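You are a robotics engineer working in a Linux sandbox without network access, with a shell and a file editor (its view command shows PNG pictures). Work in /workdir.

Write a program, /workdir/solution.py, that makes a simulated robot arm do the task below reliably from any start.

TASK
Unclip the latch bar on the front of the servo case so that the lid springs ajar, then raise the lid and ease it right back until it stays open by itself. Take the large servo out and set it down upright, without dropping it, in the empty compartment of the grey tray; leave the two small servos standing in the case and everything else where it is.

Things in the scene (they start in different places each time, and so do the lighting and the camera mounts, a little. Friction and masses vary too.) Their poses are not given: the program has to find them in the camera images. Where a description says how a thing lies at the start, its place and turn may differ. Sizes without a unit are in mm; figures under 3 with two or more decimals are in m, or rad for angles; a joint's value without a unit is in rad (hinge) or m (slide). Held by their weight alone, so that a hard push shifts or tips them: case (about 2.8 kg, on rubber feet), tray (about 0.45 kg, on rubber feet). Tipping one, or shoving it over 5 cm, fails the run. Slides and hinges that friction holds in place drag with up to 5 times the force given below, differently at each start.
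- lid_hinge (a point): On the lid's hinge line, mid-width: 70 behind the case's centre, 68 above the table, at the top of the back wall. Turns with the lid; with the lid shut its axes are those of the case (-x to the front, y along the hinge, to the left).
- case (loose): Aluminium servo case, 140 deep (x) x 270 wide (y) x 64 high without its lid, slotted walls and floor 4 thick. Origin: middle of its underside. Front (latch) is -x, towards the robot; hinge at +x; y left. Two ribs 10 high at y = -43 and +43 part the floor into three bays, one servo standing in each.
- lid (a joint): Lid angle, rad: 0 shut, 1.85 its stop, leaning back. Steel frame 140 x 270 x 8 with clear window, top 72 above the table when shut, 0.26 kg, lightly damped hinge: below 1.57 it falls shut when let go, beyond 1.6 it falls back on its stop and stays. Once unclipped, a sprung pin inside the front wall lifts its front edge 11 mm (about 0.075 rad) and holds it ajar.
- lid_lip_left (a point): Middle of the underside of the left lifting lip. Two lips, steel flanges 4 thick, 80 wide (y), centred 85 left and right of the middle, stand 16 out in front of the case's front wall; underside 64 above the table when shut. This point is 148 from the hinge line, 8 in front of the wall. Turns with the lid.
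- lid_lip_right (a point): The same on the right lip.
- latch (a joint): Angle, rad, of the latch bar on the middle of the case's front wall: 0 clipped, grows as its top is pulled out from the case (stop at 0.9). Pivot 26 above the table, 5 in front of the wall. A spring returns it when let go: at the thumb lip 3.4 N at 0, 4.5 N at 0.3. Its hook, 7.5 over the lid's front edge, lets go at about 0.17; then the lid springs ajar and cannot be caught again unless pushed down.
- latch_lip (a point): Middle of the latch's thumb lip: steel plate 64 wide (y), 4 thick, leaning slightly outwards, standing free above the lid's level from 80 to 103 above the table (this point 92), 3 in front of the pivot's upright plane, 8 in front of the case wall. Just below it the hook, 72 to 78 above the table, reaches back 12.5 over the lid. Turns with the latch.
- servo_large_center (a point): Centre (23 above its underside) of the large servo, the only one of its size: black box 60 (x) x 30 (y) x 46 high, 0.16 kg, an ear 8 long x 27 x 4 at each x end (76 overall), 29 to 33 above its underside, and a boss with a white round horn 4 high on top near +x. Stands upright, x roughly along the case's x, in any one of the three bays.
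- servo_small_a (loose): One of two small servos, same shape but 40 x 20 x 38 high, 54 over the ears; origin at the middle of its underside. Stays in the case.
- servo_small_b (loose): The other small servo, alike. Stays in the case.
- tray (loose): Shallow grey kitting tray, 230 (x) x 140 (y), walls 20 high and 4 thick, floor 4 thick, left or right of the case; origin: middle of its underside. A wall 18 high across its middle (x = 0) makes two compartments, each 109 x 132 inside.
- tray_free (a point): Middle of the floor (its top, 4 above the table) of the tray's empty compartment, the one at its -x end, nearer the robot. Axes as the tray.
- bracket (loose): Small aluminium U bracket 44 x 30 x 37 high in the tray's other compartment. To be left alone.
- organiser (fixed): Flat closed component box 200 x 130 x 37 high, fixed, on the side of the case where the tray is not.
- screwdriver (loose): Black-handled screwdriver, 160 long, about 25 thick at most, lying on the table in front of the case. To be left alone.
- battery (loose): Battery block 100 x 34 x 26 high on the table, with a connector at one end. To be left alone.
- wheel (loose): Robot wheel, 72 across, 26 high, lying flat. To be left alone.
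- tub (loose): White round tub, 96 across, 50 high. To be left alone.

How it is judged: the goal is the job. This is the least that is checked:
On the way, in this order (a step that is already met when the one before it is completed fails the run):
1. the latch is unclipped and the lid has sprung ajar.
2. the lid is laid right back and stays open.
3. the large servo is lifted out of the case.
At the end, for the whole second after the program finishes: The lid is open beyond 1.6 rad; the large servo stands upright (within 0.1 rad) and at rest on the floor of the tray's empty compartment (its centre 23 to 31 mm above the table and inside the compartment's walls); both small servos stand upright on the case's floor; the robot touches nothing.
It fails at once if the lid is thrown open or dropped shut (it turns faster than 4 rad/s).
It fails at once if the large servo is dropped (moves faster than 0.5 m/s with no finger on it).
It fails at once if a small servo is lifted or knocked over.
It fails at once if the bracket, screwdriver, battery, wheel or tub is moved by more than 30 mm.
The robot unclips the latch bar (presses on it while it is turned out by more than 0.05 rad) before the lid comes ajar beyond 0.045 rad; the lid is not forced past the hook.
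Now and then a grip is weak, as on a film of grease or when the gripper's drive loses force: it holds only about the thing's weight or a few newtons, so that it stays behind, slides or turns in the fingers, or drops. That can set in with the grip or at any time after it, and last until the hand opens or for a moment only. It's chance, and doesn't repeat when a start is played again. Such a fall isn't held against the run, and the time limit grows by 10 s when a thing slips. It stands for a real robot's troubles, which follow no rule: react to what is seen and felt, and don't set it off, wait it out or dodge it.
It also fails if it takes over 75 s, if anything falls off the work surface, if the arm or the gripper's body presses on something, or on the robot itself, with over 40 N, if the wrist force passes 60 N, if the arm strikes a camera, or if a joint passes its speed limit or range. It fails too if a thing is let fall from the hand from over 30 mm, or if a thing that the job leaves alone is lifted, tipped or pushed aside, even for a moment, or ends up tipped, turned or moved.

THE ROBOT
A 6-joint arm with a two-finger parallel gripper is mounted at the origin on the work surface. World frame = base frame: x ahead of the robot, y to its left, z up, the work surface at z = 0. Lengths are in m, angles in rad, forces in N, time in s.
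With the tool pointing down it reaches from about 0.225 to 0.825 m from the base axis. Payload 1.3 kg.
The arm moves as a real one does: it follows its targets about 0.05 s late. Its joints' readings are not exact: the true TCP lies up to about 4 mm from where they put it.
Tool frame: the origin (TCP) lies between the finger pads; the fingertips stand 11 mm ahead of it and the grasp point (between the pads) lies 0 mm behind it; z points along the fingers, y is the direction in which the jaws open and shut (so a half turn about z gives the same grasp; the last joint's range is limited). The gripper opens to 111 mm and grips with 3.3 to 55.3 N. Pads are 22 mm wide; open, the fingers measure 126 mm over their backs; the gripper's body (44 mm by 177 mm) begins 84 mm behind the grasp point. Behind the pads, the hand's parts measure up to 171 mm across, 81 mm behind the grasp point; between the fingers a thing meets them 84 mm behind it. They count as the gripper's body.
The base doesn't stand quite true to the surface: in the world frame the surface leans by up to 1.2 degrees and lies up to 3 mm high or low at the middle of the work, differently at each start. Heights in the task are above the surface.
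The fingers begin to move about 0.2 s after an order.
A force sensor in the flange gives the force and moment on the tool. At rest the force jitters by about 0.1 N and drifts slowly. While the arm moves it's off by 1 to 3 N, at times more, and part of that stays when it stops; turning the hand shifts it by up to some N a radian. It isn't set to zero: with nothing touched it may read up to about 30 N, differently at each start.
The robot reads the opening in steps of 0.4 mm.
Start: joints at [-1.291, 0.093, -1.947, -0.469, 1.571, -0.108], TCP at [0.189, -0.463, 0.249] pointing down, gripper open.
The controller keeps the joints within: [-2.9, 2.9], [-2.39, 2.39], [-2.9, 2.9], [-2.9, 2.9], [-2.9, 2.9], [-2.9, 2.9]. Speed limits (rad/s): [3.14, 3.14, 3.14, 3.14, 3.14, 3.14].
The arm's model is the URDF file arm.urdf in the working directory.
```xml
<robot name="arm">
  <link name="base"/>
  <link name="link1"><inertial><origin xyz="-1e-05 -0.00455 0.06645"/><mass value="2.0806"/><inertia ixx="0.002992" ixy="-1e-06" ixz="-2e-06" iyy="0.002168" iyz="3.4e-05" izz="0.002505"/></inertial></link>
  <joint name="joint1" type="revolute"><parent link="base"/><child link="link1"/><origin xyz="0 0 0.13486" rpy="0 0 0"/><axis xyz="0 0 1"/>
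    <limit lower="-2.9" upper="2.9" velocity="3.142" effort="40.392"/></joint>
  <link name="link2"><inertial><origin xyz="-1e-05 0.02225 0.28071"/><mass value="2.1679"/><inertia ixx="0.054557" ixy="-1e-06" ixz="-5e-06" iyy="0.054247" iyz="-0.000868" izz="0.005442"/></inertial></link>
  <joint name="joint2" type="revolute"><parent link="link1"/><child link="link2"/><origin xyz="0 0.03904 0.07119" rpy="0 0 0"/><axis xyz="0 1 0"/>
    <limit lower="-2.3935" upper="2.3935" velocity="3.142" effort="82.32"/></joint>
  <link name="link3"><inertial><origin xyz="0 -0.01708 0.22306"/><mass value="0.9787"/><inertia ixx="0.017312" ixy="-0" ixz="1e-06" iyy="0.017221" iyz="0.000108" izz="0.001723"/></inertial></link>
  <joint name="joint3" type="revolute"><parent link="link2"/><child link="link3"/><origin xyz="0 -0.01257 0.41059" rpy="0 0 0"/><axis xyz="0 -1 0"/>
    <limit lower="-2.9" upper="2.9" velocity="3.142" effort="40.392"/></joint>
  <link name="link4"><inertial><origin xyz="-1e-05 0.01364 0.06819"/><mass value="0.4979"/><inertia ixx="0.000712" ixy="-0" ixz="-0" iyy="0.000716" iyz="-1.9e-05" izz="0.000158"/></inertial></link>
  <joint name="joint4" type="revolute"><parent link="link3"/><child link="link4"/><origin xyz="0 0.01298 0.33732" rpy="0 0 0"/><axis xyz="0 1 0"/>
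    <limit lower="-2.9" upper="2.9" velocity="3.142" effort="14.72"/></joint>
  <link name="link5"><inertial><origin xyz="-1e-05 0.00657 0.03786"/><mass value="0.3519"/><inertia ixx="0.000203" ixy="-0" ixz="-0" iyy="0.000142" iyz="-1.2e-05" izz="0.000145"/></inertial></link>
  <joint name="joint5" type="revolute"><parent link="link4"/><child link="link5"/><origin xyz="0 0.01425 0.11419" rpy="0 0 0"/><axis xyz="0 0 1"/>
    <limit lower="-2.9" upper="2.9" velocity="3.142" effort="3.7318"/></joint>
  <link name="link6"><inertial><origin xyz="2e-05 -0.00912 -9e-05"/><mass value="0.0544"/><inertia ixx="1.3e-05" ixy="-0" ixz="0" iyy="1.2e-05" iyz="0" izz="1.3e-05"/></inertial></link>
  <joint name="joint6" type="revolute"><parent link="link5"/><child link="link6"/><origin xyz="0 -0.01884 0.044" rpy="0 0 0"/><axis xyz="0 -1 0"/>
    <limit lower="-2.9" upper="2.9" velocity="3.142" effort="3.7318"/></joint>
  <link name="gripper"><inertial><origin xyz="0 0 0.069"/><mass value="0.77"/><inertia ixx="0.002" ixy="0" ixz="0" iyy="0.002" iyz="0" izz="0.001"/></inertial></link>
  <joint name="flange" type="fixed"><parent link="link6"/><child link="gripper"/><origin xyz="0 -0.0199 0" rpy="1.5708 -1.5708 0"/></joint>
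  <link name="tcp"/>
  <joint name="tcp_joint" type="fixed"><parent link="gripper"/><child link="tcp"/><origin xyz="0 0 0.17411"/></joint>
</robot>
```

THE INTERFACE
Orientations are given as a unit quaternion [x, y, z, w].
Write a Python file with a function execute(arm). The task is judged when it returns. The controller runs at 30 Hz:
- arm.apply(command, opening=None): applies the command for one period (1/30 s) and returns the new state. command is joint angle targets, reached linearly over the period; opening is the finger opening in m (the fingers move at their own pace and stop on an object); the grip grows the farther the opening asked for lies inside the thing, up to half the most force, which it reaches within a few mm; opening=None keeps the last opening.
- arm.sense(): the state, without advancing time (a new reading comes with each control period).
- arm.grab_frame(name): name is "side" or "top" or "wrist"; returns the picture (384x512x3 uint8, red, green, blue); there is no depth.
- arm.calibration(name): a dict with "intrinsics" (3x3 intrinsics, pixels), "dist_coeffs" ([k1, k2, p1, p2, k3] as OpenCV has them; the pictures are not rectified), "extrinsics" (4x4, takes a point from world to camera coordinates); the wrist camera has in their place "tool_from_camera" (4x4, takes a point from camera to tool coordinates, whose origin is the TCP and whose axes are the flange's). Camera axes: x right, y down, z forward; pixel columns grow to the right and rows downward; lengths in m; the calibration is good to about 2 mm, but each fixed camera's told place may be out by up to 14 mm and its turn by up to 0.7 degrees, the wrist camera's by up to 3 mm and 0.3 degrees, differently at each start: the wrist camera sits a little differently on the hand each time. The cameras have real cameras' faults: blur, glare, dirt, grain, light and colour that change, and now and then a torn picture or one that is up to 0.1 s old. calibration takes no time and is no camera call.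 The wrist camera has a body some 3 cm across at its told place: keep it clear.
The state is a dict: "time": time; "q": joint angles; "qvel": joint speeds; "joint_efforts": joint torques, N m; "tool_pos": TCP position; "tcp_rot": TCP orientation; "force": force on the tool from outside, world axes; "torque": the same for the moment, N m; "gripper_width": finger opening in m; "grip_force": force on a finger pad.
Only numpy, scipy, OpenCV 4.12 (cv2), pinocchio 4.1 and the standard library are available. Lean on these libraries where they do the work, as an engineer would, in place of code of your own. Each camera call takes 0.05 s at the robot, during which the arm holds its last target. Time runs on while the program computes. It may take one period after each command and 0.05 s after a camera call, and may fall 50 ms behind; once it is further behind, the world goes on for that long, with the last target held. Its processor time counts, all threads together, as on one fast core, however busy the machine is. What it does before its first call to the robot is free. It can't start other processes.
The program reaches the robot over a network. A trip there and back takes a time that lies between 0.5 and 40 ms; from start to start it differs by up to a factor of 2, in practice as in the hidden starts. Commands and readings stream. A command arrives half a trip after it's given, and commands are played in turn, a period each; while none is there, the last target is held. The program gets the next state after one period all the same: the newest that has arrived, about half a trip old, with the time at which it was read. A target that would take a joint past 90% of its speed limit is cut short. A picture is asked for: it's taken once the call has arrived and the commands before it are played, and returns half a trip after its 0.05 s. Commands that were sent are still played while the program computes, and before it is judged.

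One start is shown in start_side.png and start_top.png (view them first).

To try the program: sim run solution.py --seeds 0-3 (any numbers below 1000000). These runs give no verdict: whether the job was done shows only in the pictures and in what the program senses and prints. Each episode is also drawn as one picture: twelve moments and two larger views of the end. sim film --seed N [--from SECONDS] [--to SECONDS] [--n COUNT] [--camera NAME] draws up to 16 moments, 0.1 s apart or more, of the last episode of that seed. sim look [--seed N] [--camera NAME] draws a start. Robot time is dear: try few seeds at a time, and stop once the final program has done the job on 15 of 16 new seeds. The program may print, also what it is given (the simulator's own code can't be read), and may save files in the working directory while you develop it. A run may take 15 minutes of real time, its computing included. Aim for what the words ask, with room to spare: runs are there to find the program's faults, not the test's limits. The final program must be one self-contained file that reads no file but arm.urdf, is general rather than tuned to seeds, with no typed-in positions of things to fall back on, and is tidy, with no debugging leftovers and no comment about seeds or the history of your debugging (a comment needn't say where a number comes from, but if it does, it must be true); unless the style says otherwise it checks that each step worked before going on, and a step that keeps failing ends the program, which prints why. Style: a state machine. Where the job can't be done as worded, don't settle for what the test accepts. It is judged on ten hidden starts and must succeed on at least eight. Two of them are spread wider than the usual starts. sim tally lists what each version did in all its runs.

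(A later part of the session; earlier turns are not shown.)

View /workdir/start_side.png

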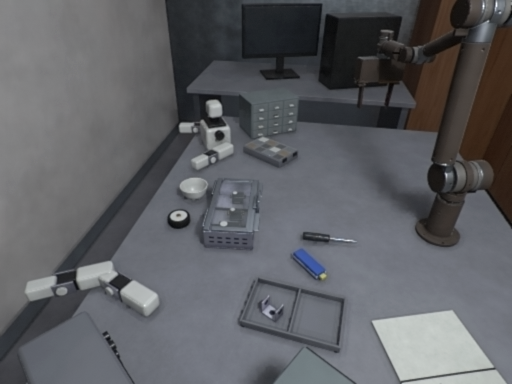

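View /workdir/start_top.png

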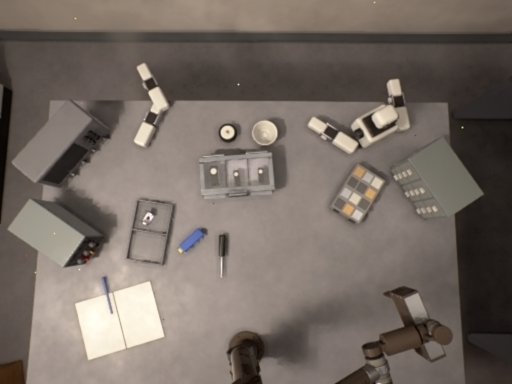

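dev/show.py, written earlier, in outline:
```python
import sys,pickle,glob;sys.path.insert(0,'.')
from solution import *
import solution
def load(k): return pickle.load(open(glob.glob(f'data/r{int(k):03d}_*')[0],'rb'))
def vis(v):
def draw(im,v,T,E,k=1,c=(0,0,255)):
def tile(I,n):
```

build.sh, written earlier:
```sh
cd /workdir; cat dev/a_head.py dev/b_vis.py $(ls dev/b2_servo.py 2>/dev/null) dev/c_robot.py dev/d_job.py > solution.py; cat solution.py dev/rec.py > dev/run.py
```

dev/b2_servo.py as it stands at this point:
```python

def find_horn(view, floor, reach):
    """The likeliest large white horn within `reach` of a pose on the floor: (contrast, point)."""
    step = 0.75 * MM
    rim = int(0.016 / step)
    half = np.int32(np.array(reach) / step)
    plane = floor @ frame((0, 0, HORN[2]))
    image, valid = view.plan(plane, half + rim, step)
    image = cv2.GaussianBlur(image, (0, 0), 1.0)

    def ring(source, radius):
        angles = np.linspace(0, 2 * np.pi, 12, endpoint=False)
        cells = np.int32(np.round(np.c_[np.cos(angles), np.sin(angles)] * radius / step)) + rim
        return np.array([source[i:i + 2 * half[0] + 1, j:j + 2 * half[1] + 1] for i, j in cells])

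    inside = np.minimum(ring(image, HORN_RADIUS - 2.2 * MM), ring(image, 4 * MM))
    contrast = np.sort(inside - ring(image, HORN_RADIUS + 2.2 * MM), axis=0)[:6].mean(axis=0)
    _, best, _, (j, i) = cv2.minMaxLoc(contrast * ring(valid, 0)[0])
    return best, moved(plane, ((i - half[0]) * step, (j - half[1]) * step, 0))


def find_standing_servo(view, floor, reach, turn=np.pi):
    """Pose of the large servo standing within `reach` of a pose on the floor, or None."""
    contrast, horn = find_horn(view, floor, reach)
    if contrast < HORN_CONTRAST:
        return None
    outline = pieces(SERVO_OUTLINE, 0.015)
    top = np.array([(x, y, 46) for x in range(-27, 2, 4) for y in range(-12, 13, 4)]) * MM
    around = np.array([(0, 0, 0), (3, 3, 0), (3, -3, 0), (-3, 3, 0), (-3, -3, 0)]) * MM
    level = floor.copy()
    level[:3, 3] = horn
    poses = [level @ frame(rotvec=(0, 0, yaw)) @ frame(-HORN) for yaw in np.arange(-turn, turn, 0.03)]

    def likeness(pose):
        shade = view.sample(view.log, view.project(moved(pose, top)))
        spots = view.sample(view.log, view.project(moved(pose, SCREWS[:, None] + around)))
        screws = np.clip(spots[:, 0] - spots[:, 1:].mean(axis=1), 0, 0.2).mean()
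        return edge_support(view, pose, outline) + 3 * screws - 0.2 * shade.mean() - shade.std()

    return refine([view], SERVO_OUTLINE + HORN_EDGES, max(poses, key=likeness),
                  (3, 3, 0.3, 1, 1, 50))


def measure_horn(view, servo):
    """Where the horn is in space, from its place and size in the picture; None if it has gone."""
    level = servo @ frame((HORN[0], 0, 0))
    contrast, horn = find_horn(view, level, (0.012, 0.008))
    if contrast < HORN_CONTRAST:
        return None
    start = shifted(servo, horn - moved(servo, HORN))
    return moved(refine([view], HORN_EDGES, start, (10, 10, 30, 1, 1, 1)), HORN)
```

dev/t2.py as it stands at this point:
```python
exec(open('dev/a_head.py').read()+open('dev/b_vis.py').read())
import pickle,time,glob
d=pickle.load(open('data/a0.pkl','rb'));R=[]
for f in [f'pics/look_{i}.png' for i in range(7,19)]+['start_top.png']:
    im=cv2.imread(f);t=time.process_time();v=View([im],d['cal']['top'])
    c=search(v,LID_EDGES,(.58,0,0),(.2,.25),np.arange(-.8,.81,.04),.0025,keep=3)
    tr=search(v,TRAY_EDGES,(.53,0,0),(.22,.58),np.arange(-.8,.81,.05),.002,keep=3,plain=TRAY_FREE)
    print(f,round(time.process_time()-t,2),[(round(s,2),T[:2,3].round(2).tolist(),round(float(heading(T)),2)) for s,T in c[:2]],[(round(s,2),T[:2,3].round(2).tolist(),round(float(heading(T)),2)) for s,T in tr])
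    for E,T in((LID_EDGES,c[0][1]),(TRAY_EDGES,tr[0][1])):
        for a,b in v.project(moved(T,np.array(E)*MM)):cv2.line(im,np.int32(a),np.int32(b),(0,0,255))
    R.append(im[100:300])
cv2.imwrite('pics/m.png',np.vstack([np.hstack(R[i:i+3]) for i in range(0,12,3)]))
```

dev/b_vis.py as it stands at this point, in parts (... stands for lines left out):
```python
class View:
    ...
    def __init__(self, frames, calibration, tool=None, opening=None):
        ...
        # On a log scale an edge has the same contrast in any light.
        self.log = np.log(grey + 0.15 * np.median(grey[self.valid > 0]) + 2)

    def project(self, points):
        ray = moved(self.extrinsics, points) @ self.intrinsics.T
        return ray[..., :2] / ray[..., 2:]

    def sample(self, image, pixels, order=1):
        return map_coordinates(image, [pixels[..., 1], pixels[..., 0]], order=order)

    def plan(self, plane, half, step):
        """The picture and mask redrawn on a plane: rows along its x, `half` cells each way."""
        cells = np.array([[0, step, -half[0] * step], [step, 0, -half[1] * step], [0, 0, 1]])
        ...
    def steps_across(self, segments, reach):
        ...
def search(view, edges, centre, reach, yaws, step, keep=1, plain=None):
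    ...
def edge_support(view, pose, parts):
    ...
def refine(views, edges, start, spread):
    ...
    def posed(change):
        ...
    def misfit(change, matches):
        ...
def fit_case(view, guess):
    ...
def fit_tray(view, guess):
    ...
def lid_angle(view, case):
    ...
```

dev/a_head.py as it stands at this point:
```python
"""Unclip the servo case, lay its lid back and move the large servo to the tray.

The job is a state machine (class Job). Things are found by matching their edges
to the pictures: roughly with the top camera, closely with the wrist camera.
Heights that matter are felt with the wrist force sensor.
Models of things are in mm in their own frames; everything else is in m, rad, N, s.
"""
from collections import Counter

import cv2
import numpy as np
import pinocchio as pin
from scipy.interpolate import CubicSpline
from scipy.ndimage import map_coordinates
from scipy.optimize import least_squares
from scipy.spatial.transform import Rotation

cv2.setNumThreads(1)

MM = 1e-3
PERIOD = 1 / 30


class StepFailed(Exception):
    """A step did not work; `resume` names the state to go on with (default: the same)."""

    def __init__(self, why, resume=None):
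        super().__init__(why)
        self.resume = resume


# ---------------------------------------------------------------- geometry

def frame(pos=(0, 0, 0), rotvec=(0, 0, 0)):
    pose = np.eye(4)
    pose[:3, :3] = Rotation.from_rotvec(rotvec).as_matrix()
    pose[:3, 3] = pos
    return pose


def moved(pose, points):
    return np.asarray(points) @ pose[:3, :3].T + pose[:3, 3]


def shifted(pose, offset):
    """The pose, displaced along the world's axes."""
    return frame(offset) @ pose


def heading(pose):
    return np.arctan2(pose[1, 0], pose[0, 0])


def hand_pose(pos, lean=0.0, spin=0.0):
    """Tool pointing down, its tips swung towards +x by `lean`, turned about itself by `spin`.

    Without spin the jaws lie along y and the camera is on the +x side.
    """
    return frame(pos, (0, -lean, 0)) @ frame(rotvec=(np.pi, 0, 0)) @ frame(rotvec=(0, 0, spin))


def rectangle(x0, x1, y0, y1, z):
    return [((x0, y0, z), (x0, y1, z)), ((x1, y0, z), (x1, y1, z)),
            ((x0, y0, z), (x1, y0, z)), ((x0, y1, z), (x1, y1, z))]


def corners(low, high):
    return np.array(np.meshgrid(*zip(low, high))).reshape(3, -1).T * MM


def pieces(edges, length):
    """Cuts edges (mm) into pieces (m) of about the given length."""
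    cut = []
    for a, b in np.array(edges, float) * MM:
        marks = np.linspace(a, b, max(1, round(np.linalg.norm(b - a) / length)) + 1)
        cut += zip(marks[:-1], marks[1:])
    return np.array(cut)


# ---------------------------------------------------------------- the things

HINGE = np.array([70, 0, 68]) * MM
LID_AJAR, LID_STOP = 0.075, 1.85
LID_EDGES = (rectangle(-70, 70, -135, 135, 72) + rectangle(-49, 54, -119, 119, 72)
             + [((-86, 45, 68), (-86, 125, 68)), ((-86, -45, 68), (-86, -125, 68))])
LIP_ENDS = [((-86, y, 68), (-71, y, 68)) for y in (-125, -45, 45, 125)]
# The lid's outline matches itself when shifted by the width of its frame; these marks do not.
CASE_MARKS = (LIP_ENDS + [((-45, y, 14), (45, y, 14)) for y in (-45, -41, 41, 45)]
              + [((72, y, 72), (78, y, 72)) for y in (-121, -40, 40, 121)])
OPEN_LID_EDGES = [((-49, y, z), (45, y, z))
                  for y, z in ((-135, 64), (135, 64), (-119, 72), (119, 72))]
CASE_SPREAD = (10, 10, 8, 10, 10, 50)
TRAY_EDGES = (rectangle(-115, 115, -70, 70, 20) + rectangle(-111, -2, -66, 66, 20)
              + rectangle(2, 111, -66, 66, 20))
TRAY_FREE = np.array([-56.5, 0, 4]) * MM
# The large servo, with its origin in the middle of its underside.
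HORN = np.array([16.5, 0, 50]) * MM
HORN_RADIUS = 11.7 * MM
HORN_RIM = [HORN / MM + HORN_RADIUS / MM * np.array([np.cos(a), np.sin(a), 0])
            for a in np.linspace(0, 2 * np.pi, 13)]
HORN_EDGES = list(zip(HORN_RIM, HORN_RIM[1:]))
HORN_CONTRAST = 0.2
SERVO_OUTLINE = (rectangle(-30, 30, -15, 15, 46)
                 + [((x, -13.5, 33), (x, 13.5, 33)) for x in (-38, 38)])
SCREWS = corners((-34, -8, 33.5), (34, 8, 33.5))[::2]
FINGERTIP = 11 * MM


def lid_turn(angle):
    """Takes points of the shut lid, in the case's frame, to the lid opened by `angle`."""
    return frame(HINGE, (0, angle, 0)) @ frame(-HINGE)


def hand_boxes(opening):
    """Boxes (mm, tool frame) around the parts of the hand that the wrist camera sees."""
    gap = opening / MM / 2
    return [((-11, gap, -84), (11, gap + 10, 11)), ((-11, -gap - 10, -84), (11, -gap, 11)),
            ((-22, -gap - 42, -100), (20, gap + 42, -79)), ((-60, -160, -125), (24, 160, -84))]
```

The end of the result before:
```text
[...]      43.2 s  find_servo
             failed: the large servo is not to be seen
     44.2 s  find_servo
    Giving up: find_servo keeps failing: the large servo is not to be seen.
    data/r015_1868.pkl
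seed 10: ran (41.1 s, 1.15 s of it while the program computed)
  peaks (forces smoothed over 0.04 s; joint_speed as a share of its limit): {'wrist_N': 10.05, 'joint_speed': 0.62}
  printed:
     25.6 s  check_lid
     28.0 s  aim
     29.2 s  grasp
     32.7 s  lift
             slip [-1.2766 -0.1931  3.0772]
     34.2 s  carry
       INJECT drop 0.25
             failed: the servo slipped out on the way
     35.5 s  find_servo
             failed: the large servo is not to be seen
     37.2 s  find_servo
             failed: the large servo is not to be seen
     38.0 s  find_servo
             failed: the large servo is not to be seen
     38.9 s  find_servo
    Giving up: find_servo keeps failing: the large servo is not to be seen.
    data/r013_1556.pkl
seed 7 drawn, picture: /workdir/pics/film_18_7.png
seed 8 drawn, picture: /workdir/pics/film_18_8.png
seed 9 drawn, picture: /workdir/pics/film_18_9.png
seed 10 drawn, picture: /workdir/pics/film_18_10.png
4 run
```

```bash
cd /workdir; cat > dev/t9.py <<'E'
import sys,time;sys.path.insert(0,'dev')
from show import *
I=[]
for r in map(int,sys.argv[1:]):
  L=load(r)
  for k in (9,11):
    v=View(*L['views'][k][:4]);I.append(cv2.resize(vis(v)[60:300,100:420],None,fx=2.6,fy=2.6,interpolation=2))
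cv2.imwrite('pics/m.png',tile(I,2))
E
python dev/t9.py 13 14 15
```

View /workdir/pics/m.png

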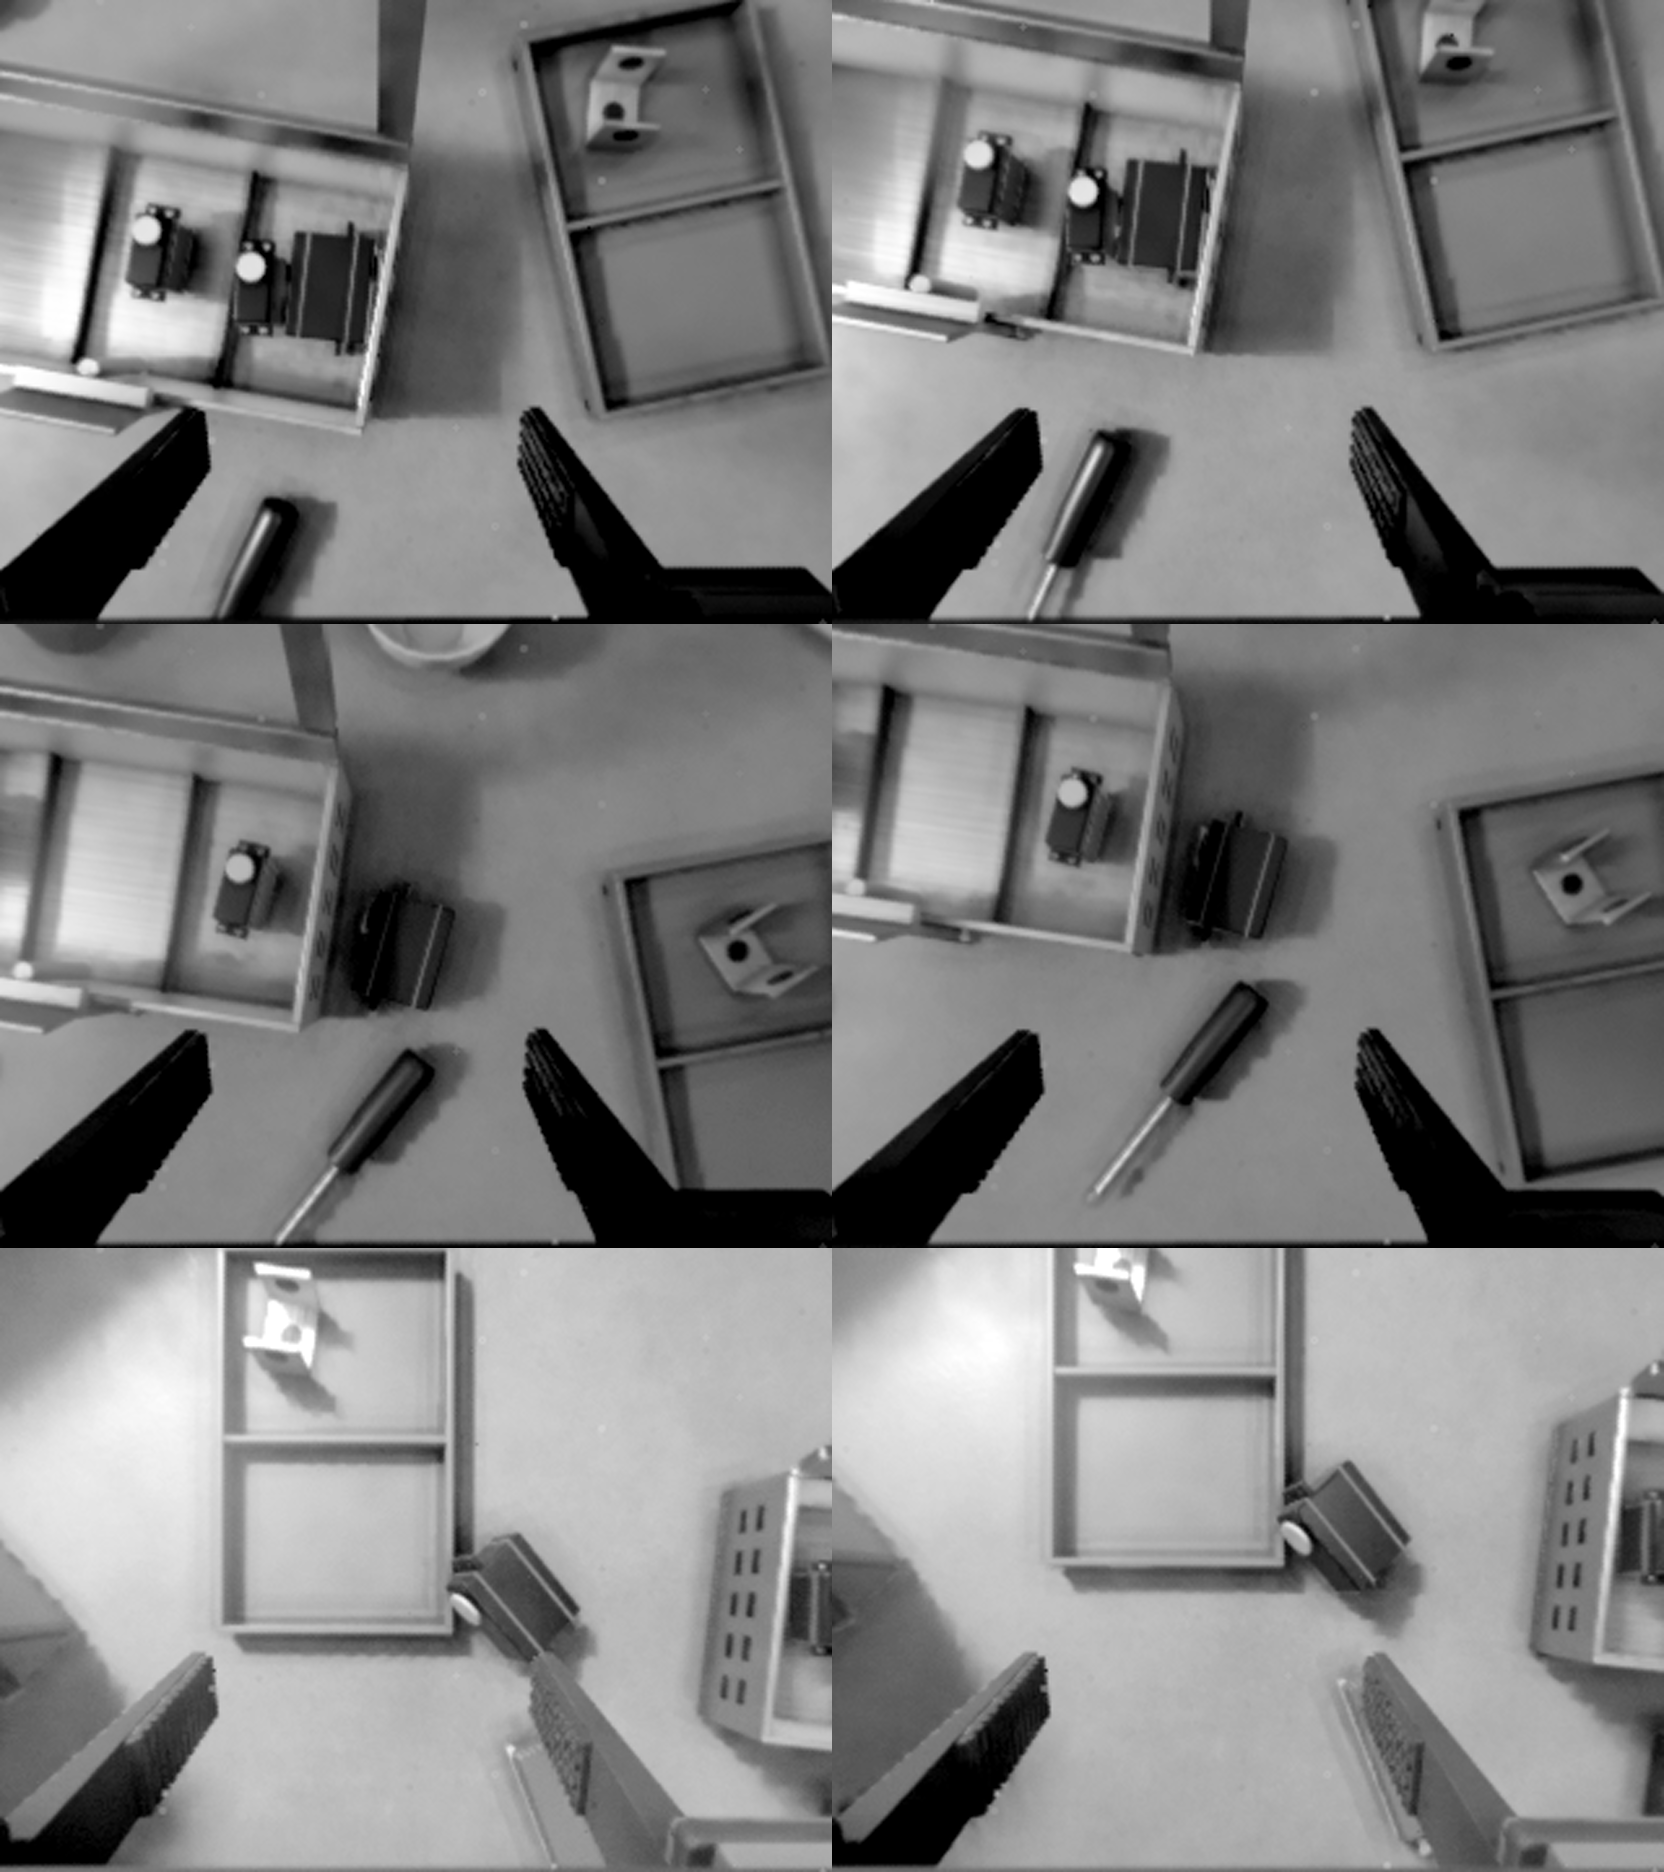

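```bash
cd /workdir; python - <<'E'
s=open('dev/b2_servo.py').read()
s=s.replace('''    return moved(refine([view], HORN_EDGES, start, (10, 10, 30, 1, 1, 1)), HORN)
''','''    # In terms of light rather than its logarithm, blur does not make the horn look larger.
    light = copy(view)
    light.shade = np.exp(2 * (view.shade - view.sample(view.shade, view.project(horn[None]))))
    return moved(refine([light], HORN_EDGES, start, (10, 10, 30, 1, 1, 1)), HORN)
''')
s+='''

def resting(floor, orientation):
    """The servo turned by `orientation`, on a floor frame with its middle above the origin."""
    pose = orientation @ frame(-SERVO_MIDDLE)
    return floor @ shifted(pose, (0, 0, -moved(pose, SERVO_BODY)[:, 2].min()))


def servo_likeness(view, pose, window):
    """Correlates the servo's silhouette with the picture, shifted by up to `window` pixels.

    Returns the best correlation and the pixel at which the servo's middle then lies.
    """
    middle = view.project(moved(pose, SERVO_MIDDLE))
    half = int(0.052 * view.intrinsics[0, 0] / np.linalg.norm(view.eye - pose[:3, 3])) + 4
    origin = np.round(middle).astype(int) - half
    drawing = np.zeros((2 * half + 1,) * 2, np.float32)
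    parts = [(SERVO_BODY, -1.0), (SERVO_EARS, -1.0)]
    if pose[:3, 2] @ (view.eye - moved(pose, HORN)) > 0:
        parts.append((np.array(HORN_RIM) * MM, 0.3))
    for points, value in parts:
        outline = np.int32(8 * (view.project(moved(pose, points)) - origin))
        cv2.fillConvexPoly(drawing, cv2.convexHull(outline), value, shift=3)
    mask = cv2.dilate(np.float32(drawing != 0), cv2.getStructuringElement(cv2.MORPH_ELLIPSE, (13, 13)))
    mask /= mask.sum()
    drawing -= (drawing * mask).sum()
    size = (2 * (half + window) + 1,) * 2
    centre = tuple(map(float, origin + half))
    valid = cv2.getRectSubPix(np.float32(view.valid), size, centre)
    patch = cv2.getRectSubPix(view.shade, size, centre)
    patch = np.where(valid > 0, patch - np.median(patch[valid > 0]), 0) if valid.any() else valid
    cross, mean, square = (cv2.matchTemplate(a, b, cv2.TM_CCORR) for a, b in
                           ((patch, drawing * mask), (patch, mask), (patch * patch, mask)))
    score = cross / np.sqrt((square - mean ** 2 + 0.01) * (drawing ** 2 * mask).sum())
    _, best, _, at = cv2.minMaxLoc(score)
    return best, middle + at - window


def fallen_edges(view, pose):
    """The edges that show on a servo lying on its side or leaning."""
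    eye = moved(np.linalg.inv(pose), view.eye) / MM
    y = np.copysign(15, eye[1])
    edges = [((x, y, 0), (x, y, 46)) for x in (-30, 30)]
    edges += [((-30, y, z), (30, y, z)) for z in (0, 46)]
    edges += [((x, 0.9 * y, z), (x * 38 / 31, 0.9 * y, z)) for x in (-31, 31) for z in (29, 33)]
    edges += [((x, 0.9 * y, 29), (x, 0.9 * y, 33)) for x in (-38, 38)]
    if not 0 < eye[2] < 46:
        z = 46 * (eye[2] > 0)
        edges += [((-30, -y, z), (30, -y, z))] + [((x, -y, z), (x, y, z)) for x in (-30, 30)]
    return edges


def find_fallen_servo(views, floor, reach):
    """The large servo on its side or leaning, within `reach` of a floor frame: (score, pose)."""
    view = views[0]
    window = int(reach * view.intrinsics[0, 0] / np.linalg.norm(view.eye - floor[:3, 3]))
    matches = []
    for yaw in np.arange(0, 2 * np.pi, np.pi / 16):
        for roll in (-np.pi / 2, -1.0, 1.0, np.pi / 2):
            pose = resting(floor, frame(rotvec=(0, 0, yaw)) @ frame(rotvec=(roll, 0, 0)))
            score, pixel = servo_likeness(view, pose, window)
            middle = moved(pose, SERVO_MIDDLE)
            matches.append((score, shifted(pose, view.locate(pixel, middle[2]) - middle)))
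    fits = []
    for _, pose in sorted(matches, key=lambda match: -match[0])[:14]:
        edges = fallen_edges(view, pose)
        centred = refine(views, np.array(edges) - SERVO_MIDDLE / MM, pose @ frame(SERVO_MIDDLE),
                         (4, 4, 4, 150, 100, 60))
        pose = centred @ frame(-SERVO_MIDDLE)
        score = np.mean([servo_likeness(v, pose, 1)[0] + edge_support(v, pose, pieces(edges, 0.012))
                         for v in views]) / 2
        fits.append((score, pose))
    print([(round(s,2), np.round(p[:3,2],1).tolist()) for s, p in sorted(fits,key=lambda f:-f[0])[:7]])
    return max(fits, key=lambda fit: fit[0])
'''
s=s.replace("view.log","view.shade").replace("shade = view.sample(view.shade, view.project(moved(pose, top)))","black = view.sample(view.shade, view.project(moved(pose, top)))").replace("0.2 * shade.mean() - shade.std()","0.2 * black.mean() - black.std()")
open('dev/b2_servo.py','w').write(s)
s=open('dev/b_vis.py').read()
s=s.replace("self.log","self.shade").replace('''    def sample(''','''    def locate(self, pixel, height):
        """The point at a world height that is seen at a pixel."""
        ray = self.extrinsics[:3, :3].T @ np.linalg.solve(self.intrinsics, [*pixel, 1])
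        return self.eye + ray * (height - self.eye[2]) / ray[2]

    def sample(''')
open('dev/b_vis.py','w').write(s)
s=open('dev/a_head.py').read()
s=s.replace("from collections import Counter\n","from collections import Counter\nfrom copy import copy\n").replace("HORN = ","SERVO_MIDDLE = np.array([0, 0, 23]) * MM\nSERVO_BODY = corners((-30, -15, 0), (30, 15, 46))\nSERVO_EARS = corners((-38, -13.5, 29), (38, 13.5, 33))\nHORN = ",1)
open('dev/a_head.py','w').write(s)
E
sed -i 's/v\.log/v.shade/g' dev/show.py
cat > dev/t10.py <<'E'
import sys,time;sys.path.insert(0,'dev')
from show import *
np.set_printoptions(precision=3,suppress=True)
I=[]
for r in (13,14,15):
  L=load(r);V=[View(*v[:4]) for v in L['views'][9:]];J=Job.__new__(Job);J.__dict__.update(L['job'])
  t=time.process_time();s,P=find_fallen_servo(V[:1],J.floor_under(J.lost_at),.11);print(r,s,time.process_time()-t,P[:3,3],J.lost_at)
  t=time.process_time();s,Q=find_fallen_servo([V[1],V[3]],J.floor_under(moved(P,SERVO_MIDDLE)),.015);print(r,s,time.process_time()-t,moved(Q,SERVO_MIDDLE),Q[:3,0])
  for v,p in((V[0],P),(V[1],Q),(V[3],Q)):
    a=cv2.resize(vis(v),None,fx=6,fy=6,interpolation=2);draw(a,v,p,fallen_edges(v,p),6);draw(a,v,p,HORN_EDGES,6,(0,255,0));x,y=np.int32(v.project(moved(p,SERVO_MIDDLE))*6);I.append(a[y-270:y+270,x-270:x+270])
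cv2.imwrite('pics/m.png',tile(I,3))
E
sh dev/build.sh; python dev/t10.py
```

View /workdir/pics/m.png

```text
[(np.float64(0.63), [-0.1, -1.0, -0.0]), (np.float64(0.63), [-0.1, -1.0, 0.0]), (np.float64(0.63), [-0.1, -1.0, -0.0]), (np.float64(0.62), [-0.1, -1.0, 0.0]), (np.float64(0.58), [-0.2, -1.0, -0.1]), (np.float64(0.58), [-0.2, -1.0, -0.1]), (np.float64(0.55), [-0.1, -0.8, 0.6])]
13 0.6296133697032928 2.173055732 [ 0.547 -0.055  0.015] [ 0.539 -0.119  0.116]
[(np.float64(0.63), [-0.1, -1.0, 0.0]), (np.float64(0.63), [-0.1, -1.0, 0.0]), (np.float64(0.63), [-0.2, -1.0, -0.1]), (np.float64(0.63), [-0.2, -1.0, -0.1]), (np.float64(0.6), [0.2, 1.0, 0.1]), (np.float64(0.6), [0.2, 1.0, 0.1]), (np.float64(0.6), [0.0, -1.0, -0.1])]
13 0.6322613805532455 4.943618174 [ 0.546 -0.077  0.017] [ 0.994 -0.105 -0.009]
[(np.float64(0.62), [-0.1, -0.9, 0.3]), (np.float64(0.62), [-0.1, -0.9, 0.3]), (np.float64(0.6), [-0.1, -0.9, 0.5]), (np.float64(0.6), [-0.1, -0.9, 0.3]), (np.float64(0.59), [-0.1, -0.9, 0.3]), (np.float64(0.59), [0.1, 1.0, 0.0]), (np.float64(0.59), [0.1, 1.0, 0.0])]
14 0.6227729320526123 2.4139121709999998 [ 0.574 -0.052  0.007] [ 0.583 -0.093  0.113]
[(np.float64(0.62), [-0.2, -1.0, -0.0]), (np.float64(0.62), [-0.2, -1.0, -0.0]), (np.float64(0.6), [-0.2, -1.0, -0.0]), (np.float64(0.6), [-0.2, -1.0, -0.0]), (np.float64(0.6), [-0.1, 0.9, 0.4]), (np.float64(0.6), [-0.1, 0.9, 0.4]), (np.float64(0.6), [-0.2, -0.8, 0.5])]
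14 0.6221496611833572 3.750567260000002 [ 0.564 -0.078  0.053] [-0.981  0.193 -0.019]
[(np.float64(0.63), [0.8, -0.6, 0.2]), (np.float64(0.63), [0.8, -0.6, 0.2]), (np.float64(0.61), [0.7, -0.7, 0.1]), (np.float64(0.61), [0.7, -0.7, 0.1]), (np.float64(0.61), [0.7, -0.5, 0.5]), (np.float64(0.61), [0.7, -0.7, 0.1]), (np.float64(0.61), [0.7, -0.7, 0.1])]
15 0.6302457451820374 2.0797169129999986 [0.481 0.304 0.021] [0.509 0.359 0.089]
[(np.float64(0.58), [-0.7, 0.5, 0.5]), (np.float64(0.57), [0.6, -0.7, 0.3]), (np.float64(0.57), [0.6, -0.7, 0.3]), (np.float64(0.57), [0.7, -0.7, 0.1]), (np.float64(0.57), [0.7, -0.7, 0.1]), (np.float64(0.57), [0.7, -0.7, 0.3]), (np.float64(0.57), [0.7, -0.7, 0.3])]
15 0.5753535032272339 4.956419276000002 [0.495 0.29  0.026] [ 0.572  0.82  -0.032]
```

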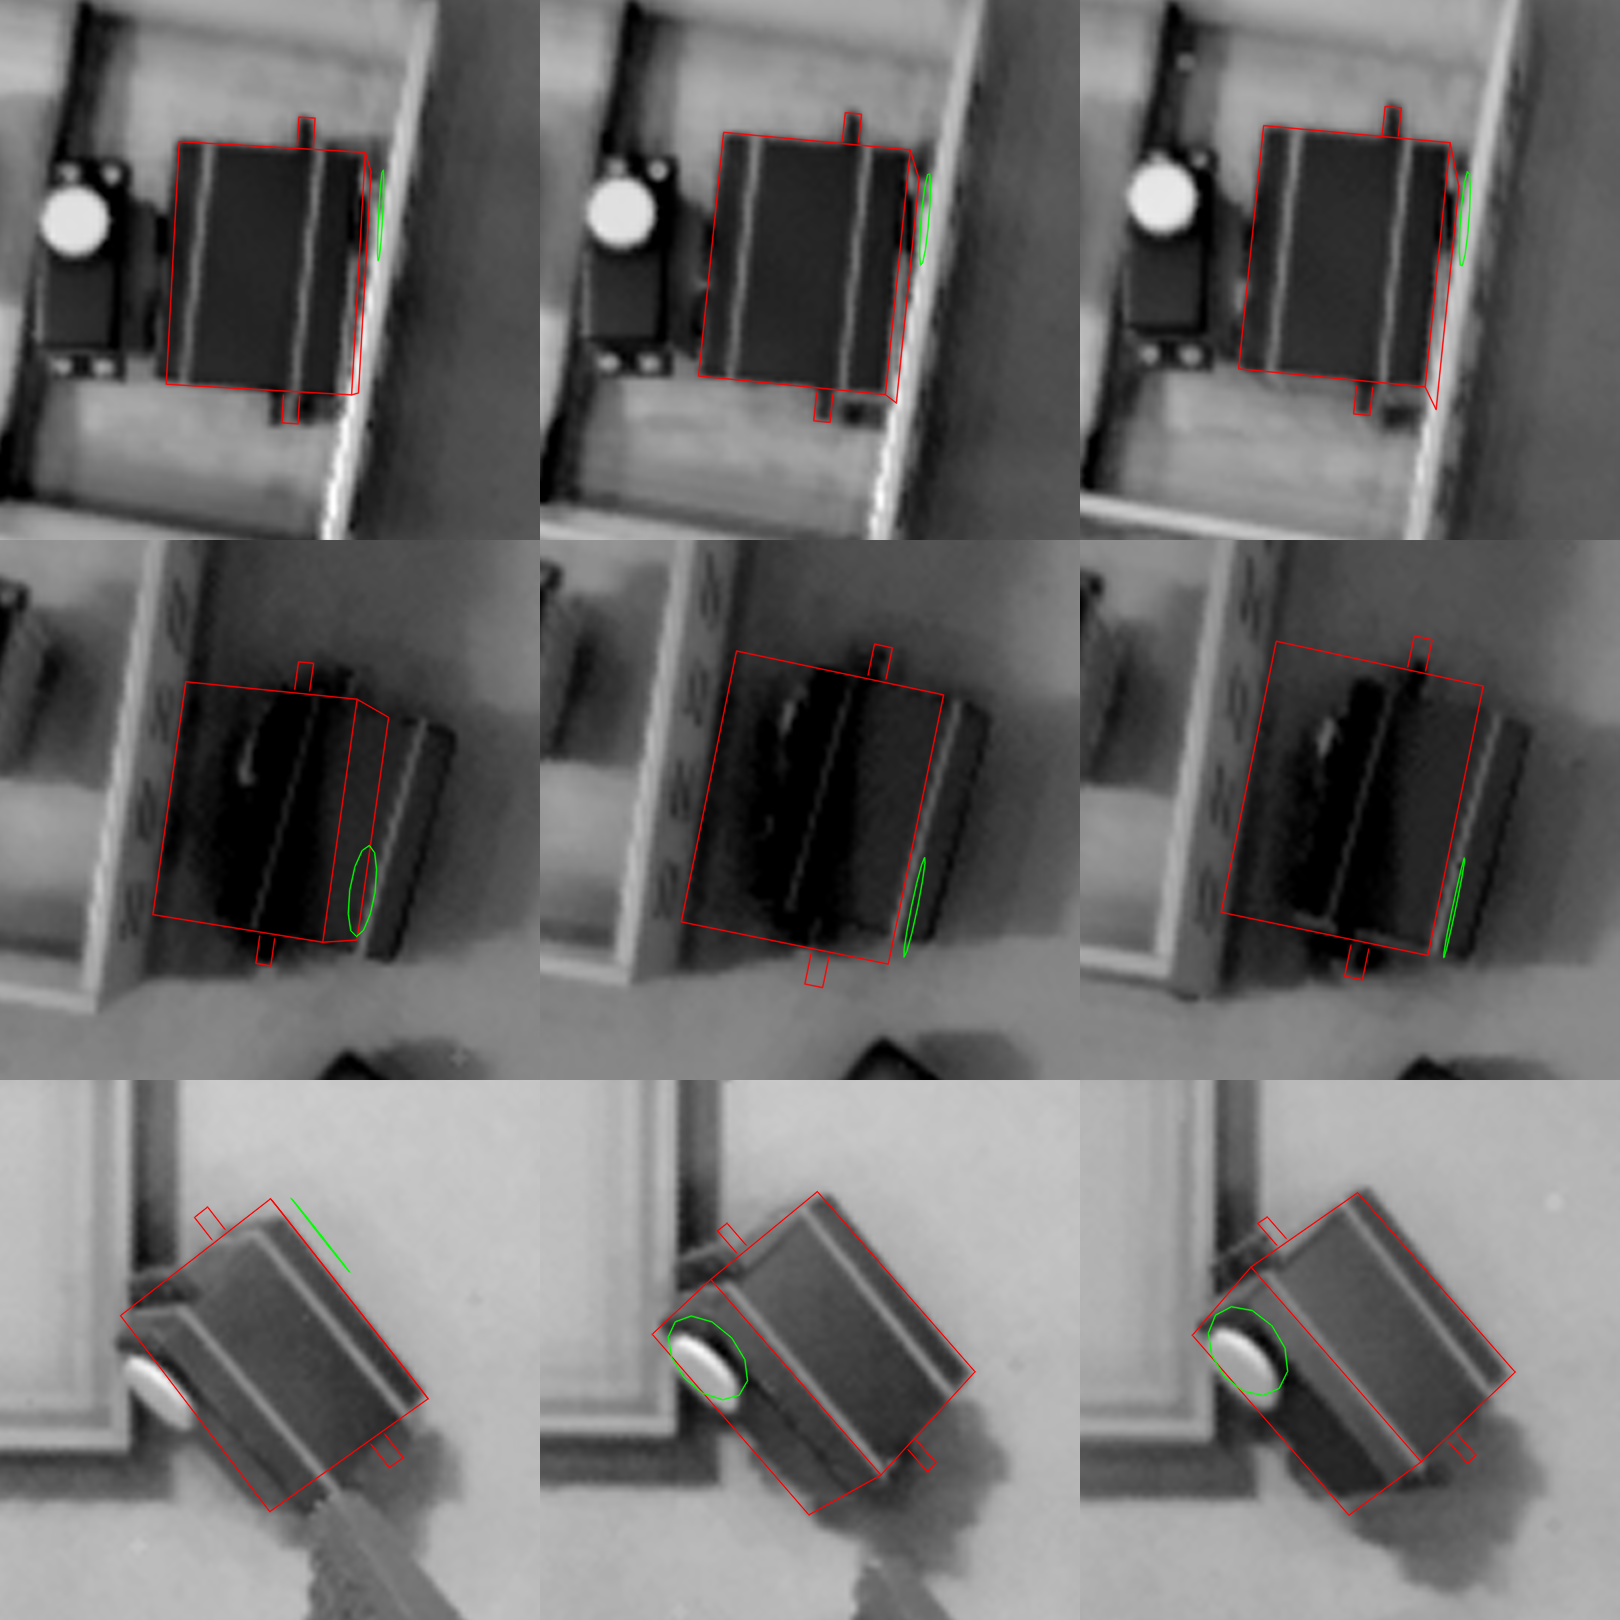

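```bash
cd /workdir; python - <<'E'
s=open('dev/b2_servo.py').read()
s=s[:s.index("def resting(")]+'''def find_seams(view, floor, reach):
    """The two light seams on the upturned side of the servo: (score, level frame between them)."""
    step, found = 1.0 * MM, []
    half = int(reach / step)
    x, y = np.ogrid[-half:half + 1, -half:half + 1]
    for yaw in np.arange(0, np.pi, 0.06):
        plane = floor @ frame((0, 0, 0.03), (0, 0, yaw))
        image, valid = view.plan(plane, (half + 30, half + 30), step)
        image = cv2.blur(image, (1, 9))
        ridge = image - np.maximum(np.roll(image, 3, axis=1), np.roll(image, -3, axis=1))
        ridge = np.clip(ridge, 0, 0.12) / 0.12 * valid
        # A seam is as long as the body, and there are two, with black between them.
        seam = cv2.dilate(cv2.blur(ridge, (1, 59)), np.ones((1, 2)))
        black = np.clip(np.median(image) - cv2.blur(image, (15, 51)), -0.5, 0.5)
        for gap in (10, 12, 14):
            pair = np.sqrt(np.abs(np.roll(seam, gap, axis=1) * np.roll(seam, -gap, axis=1)))
            score = (pair * (0.75 + 0.5 * black))[30:-30, 30:-30] * (x * x + y * y <= half * half)
            _, best, _, (j, i) = cv2.minMaxLoc(score)
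            found.append((best, plane @ frame(((i - half) * step, (j - half) * step, 0))))
    return max(found, key=lambda match: match[0])


def find_fallen_servo(view, floor, reach):
    """Pose of the large servo on its side within `reach` of a pose on the floor, or None.

    Which end has the horn is left open, for it does not matter to a grip on the ears.
    """
    score, between_seams = find_seams(view, floor, reach)
    print('seams', score)
    if score < 0.25:
        return None
    ears = np.array([(x, 13, 31) for x in (-36, -34, 34, 36)]) * MM
    fits = []
    for yaw in (0, np.pi):
        pose = between_seams @ frame(rotvec=(0, 0, yaw)) @ frame(rotvec=(np.pi / 2, 0, 0))
        pose = refine([view], SIDE_EDGES, pose @ frame((0, -15 * MM, -np.mean(SEAMS) * MM)),
                      (4, 0.5, 2, 5, 50, 5))
        ear, *beside = (view.sample(view.shade, view.project(moved(pose, ears + (0, 0, z * MM)))).mean()
                        for z in (0, -7, -14))
        fits.append((edge_support(view, pose, pieces(SIDE_EDGES, 0.012))
                     + 0.5 * (np.mean(beside) - ear), pose))
    print([round(f[0], 2) for f in fits])
    return max(fits, key=lambda fit: fit[0])[1]
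'''
open('dev/b2_servo.py','w').write(s)
s=open('dev/b_vis.py').read()
a=s.index("    def locate(");b=s.index("    def sample(")
open('dev/b_vis.py','w').write(s[:a]+s[b:])
s=open('dev/a_head.py').read()
s=s.replace("SERVO_EARS = corners((-38, -13.5, 29), (38, 13.5, 33))\n","").replace("SCREWS =",'''SEAMS = (7, 34)
SIDE_EDGES = ([((-30, 15, z), (30, 15, z)) for z in (0, *(s + d for s in SEAMS for d in (-1.2, 1.2)))]
              + [((x, 15, 0), (x, 15, 43)) for x in (-30, 30)]
              + [((31 * end, 13.5, z), (38 * end, 13.5, z)) for end in (-1, 1) for z in (29, 33)]
              + [((x, 13.5, 29), (x, 13.5, 33)) for x in (-38, 38)])
SCREWS =''')
open('dev/a_head.py','w').write(s)
E
cat > dev/t10.py <<'E'
import sys,time;sys.path.insert(0,'dev')
from show import *
np.set_printoptions(precision=3,suppress=True)
I=[]
for r in (13,14,15):
  L=load(r);V=[View(*v[:4]) for v in L['views'][9:]];J=Job.__new__(Job);J.__dict__.update(L['job'])
  for v in V:
    t=time.process_time();p=find_fallen_servo(v,J.floor_under(J.lost_at),.13);print(r,time.process_time()-t)
    if p is None:continue
    a=cv2.resize(vis(v),None,fx=5,fy=5,interpolation=2);draw(a,v,p,SIDE_EDGES,5);x,y=np.int32(v.project(moved(p,SERVO_MIDDLE))*5);I.append(a[y-220:y+220,x-220:x+220])
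cv2.imwrite('pics/m.png',tile(I,4))
print('negatives')
for r in range(7,13):
  L=load(r);J=Job.__new__(Job);J.__dict__.update(L['job'])
  print([round(find_seams(View(*L['views'][k][:4]),J.floor_under(c[:3,3]),.13)[0],2) for k,c in((5,J.case),(1,J.tray),(-1,J.tray))])
E
sh dev/build.sh; python dev/t10.py
```

View /workdir/pics/m.png

```text
seams 1.0
[np.float32(0.58), np.float32(0.93)]
13 0.7702499060000001
seams 1.0
[np.float32(0.56), np.float32(0.94)]
13 0.7975349789999999
seams 1.0
[np.float32(0.57), np.float32(0.93)]
13 0.49667631799999956
seams 1.0
[np.float32(0.57), np.float32(0.91)]
13 0.5423828440000005
seams 1.0
[np.float32(0.89), np.float32(0.46)]
14 0.5478584679999994
seams 0.9951632022857666
[np.float32(0.76), np.float32(0.47)]
14 0.5120220959999999
seams 1.0
[np.float32(0.78), np.float32(0.53)]
14 0.688614813
seams 0.9999657869338989
[np.float32(0.75), np.float32(0.5)]
14 0.7248933970000007
seams 0.8654448390007019
[np.float32(0.57), np.float32(0.69)]
15 0.8749624790000006
seams 0.9338148236274719
[np.float32(0.53), np.float32(0.68)]
15 0.8984639899999998
seams 0.9614599347114563
[np.float32(0.53), np.float32(0.7)]
15 0.8580696779999997
seams 0.9862443208694458
[np.float32(0.47), np.float32(0.73)]
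15 0.9341937439999999
negatives
[0.59, 0.44, 0.49]
[0.39, 0.4, 0.54]
[0.54, 0.29, 0.4]
[0.46, 0.49, 0.44]
[0.53, 0.31, 0.38]
[0.84, 0.65, 0.63]
```

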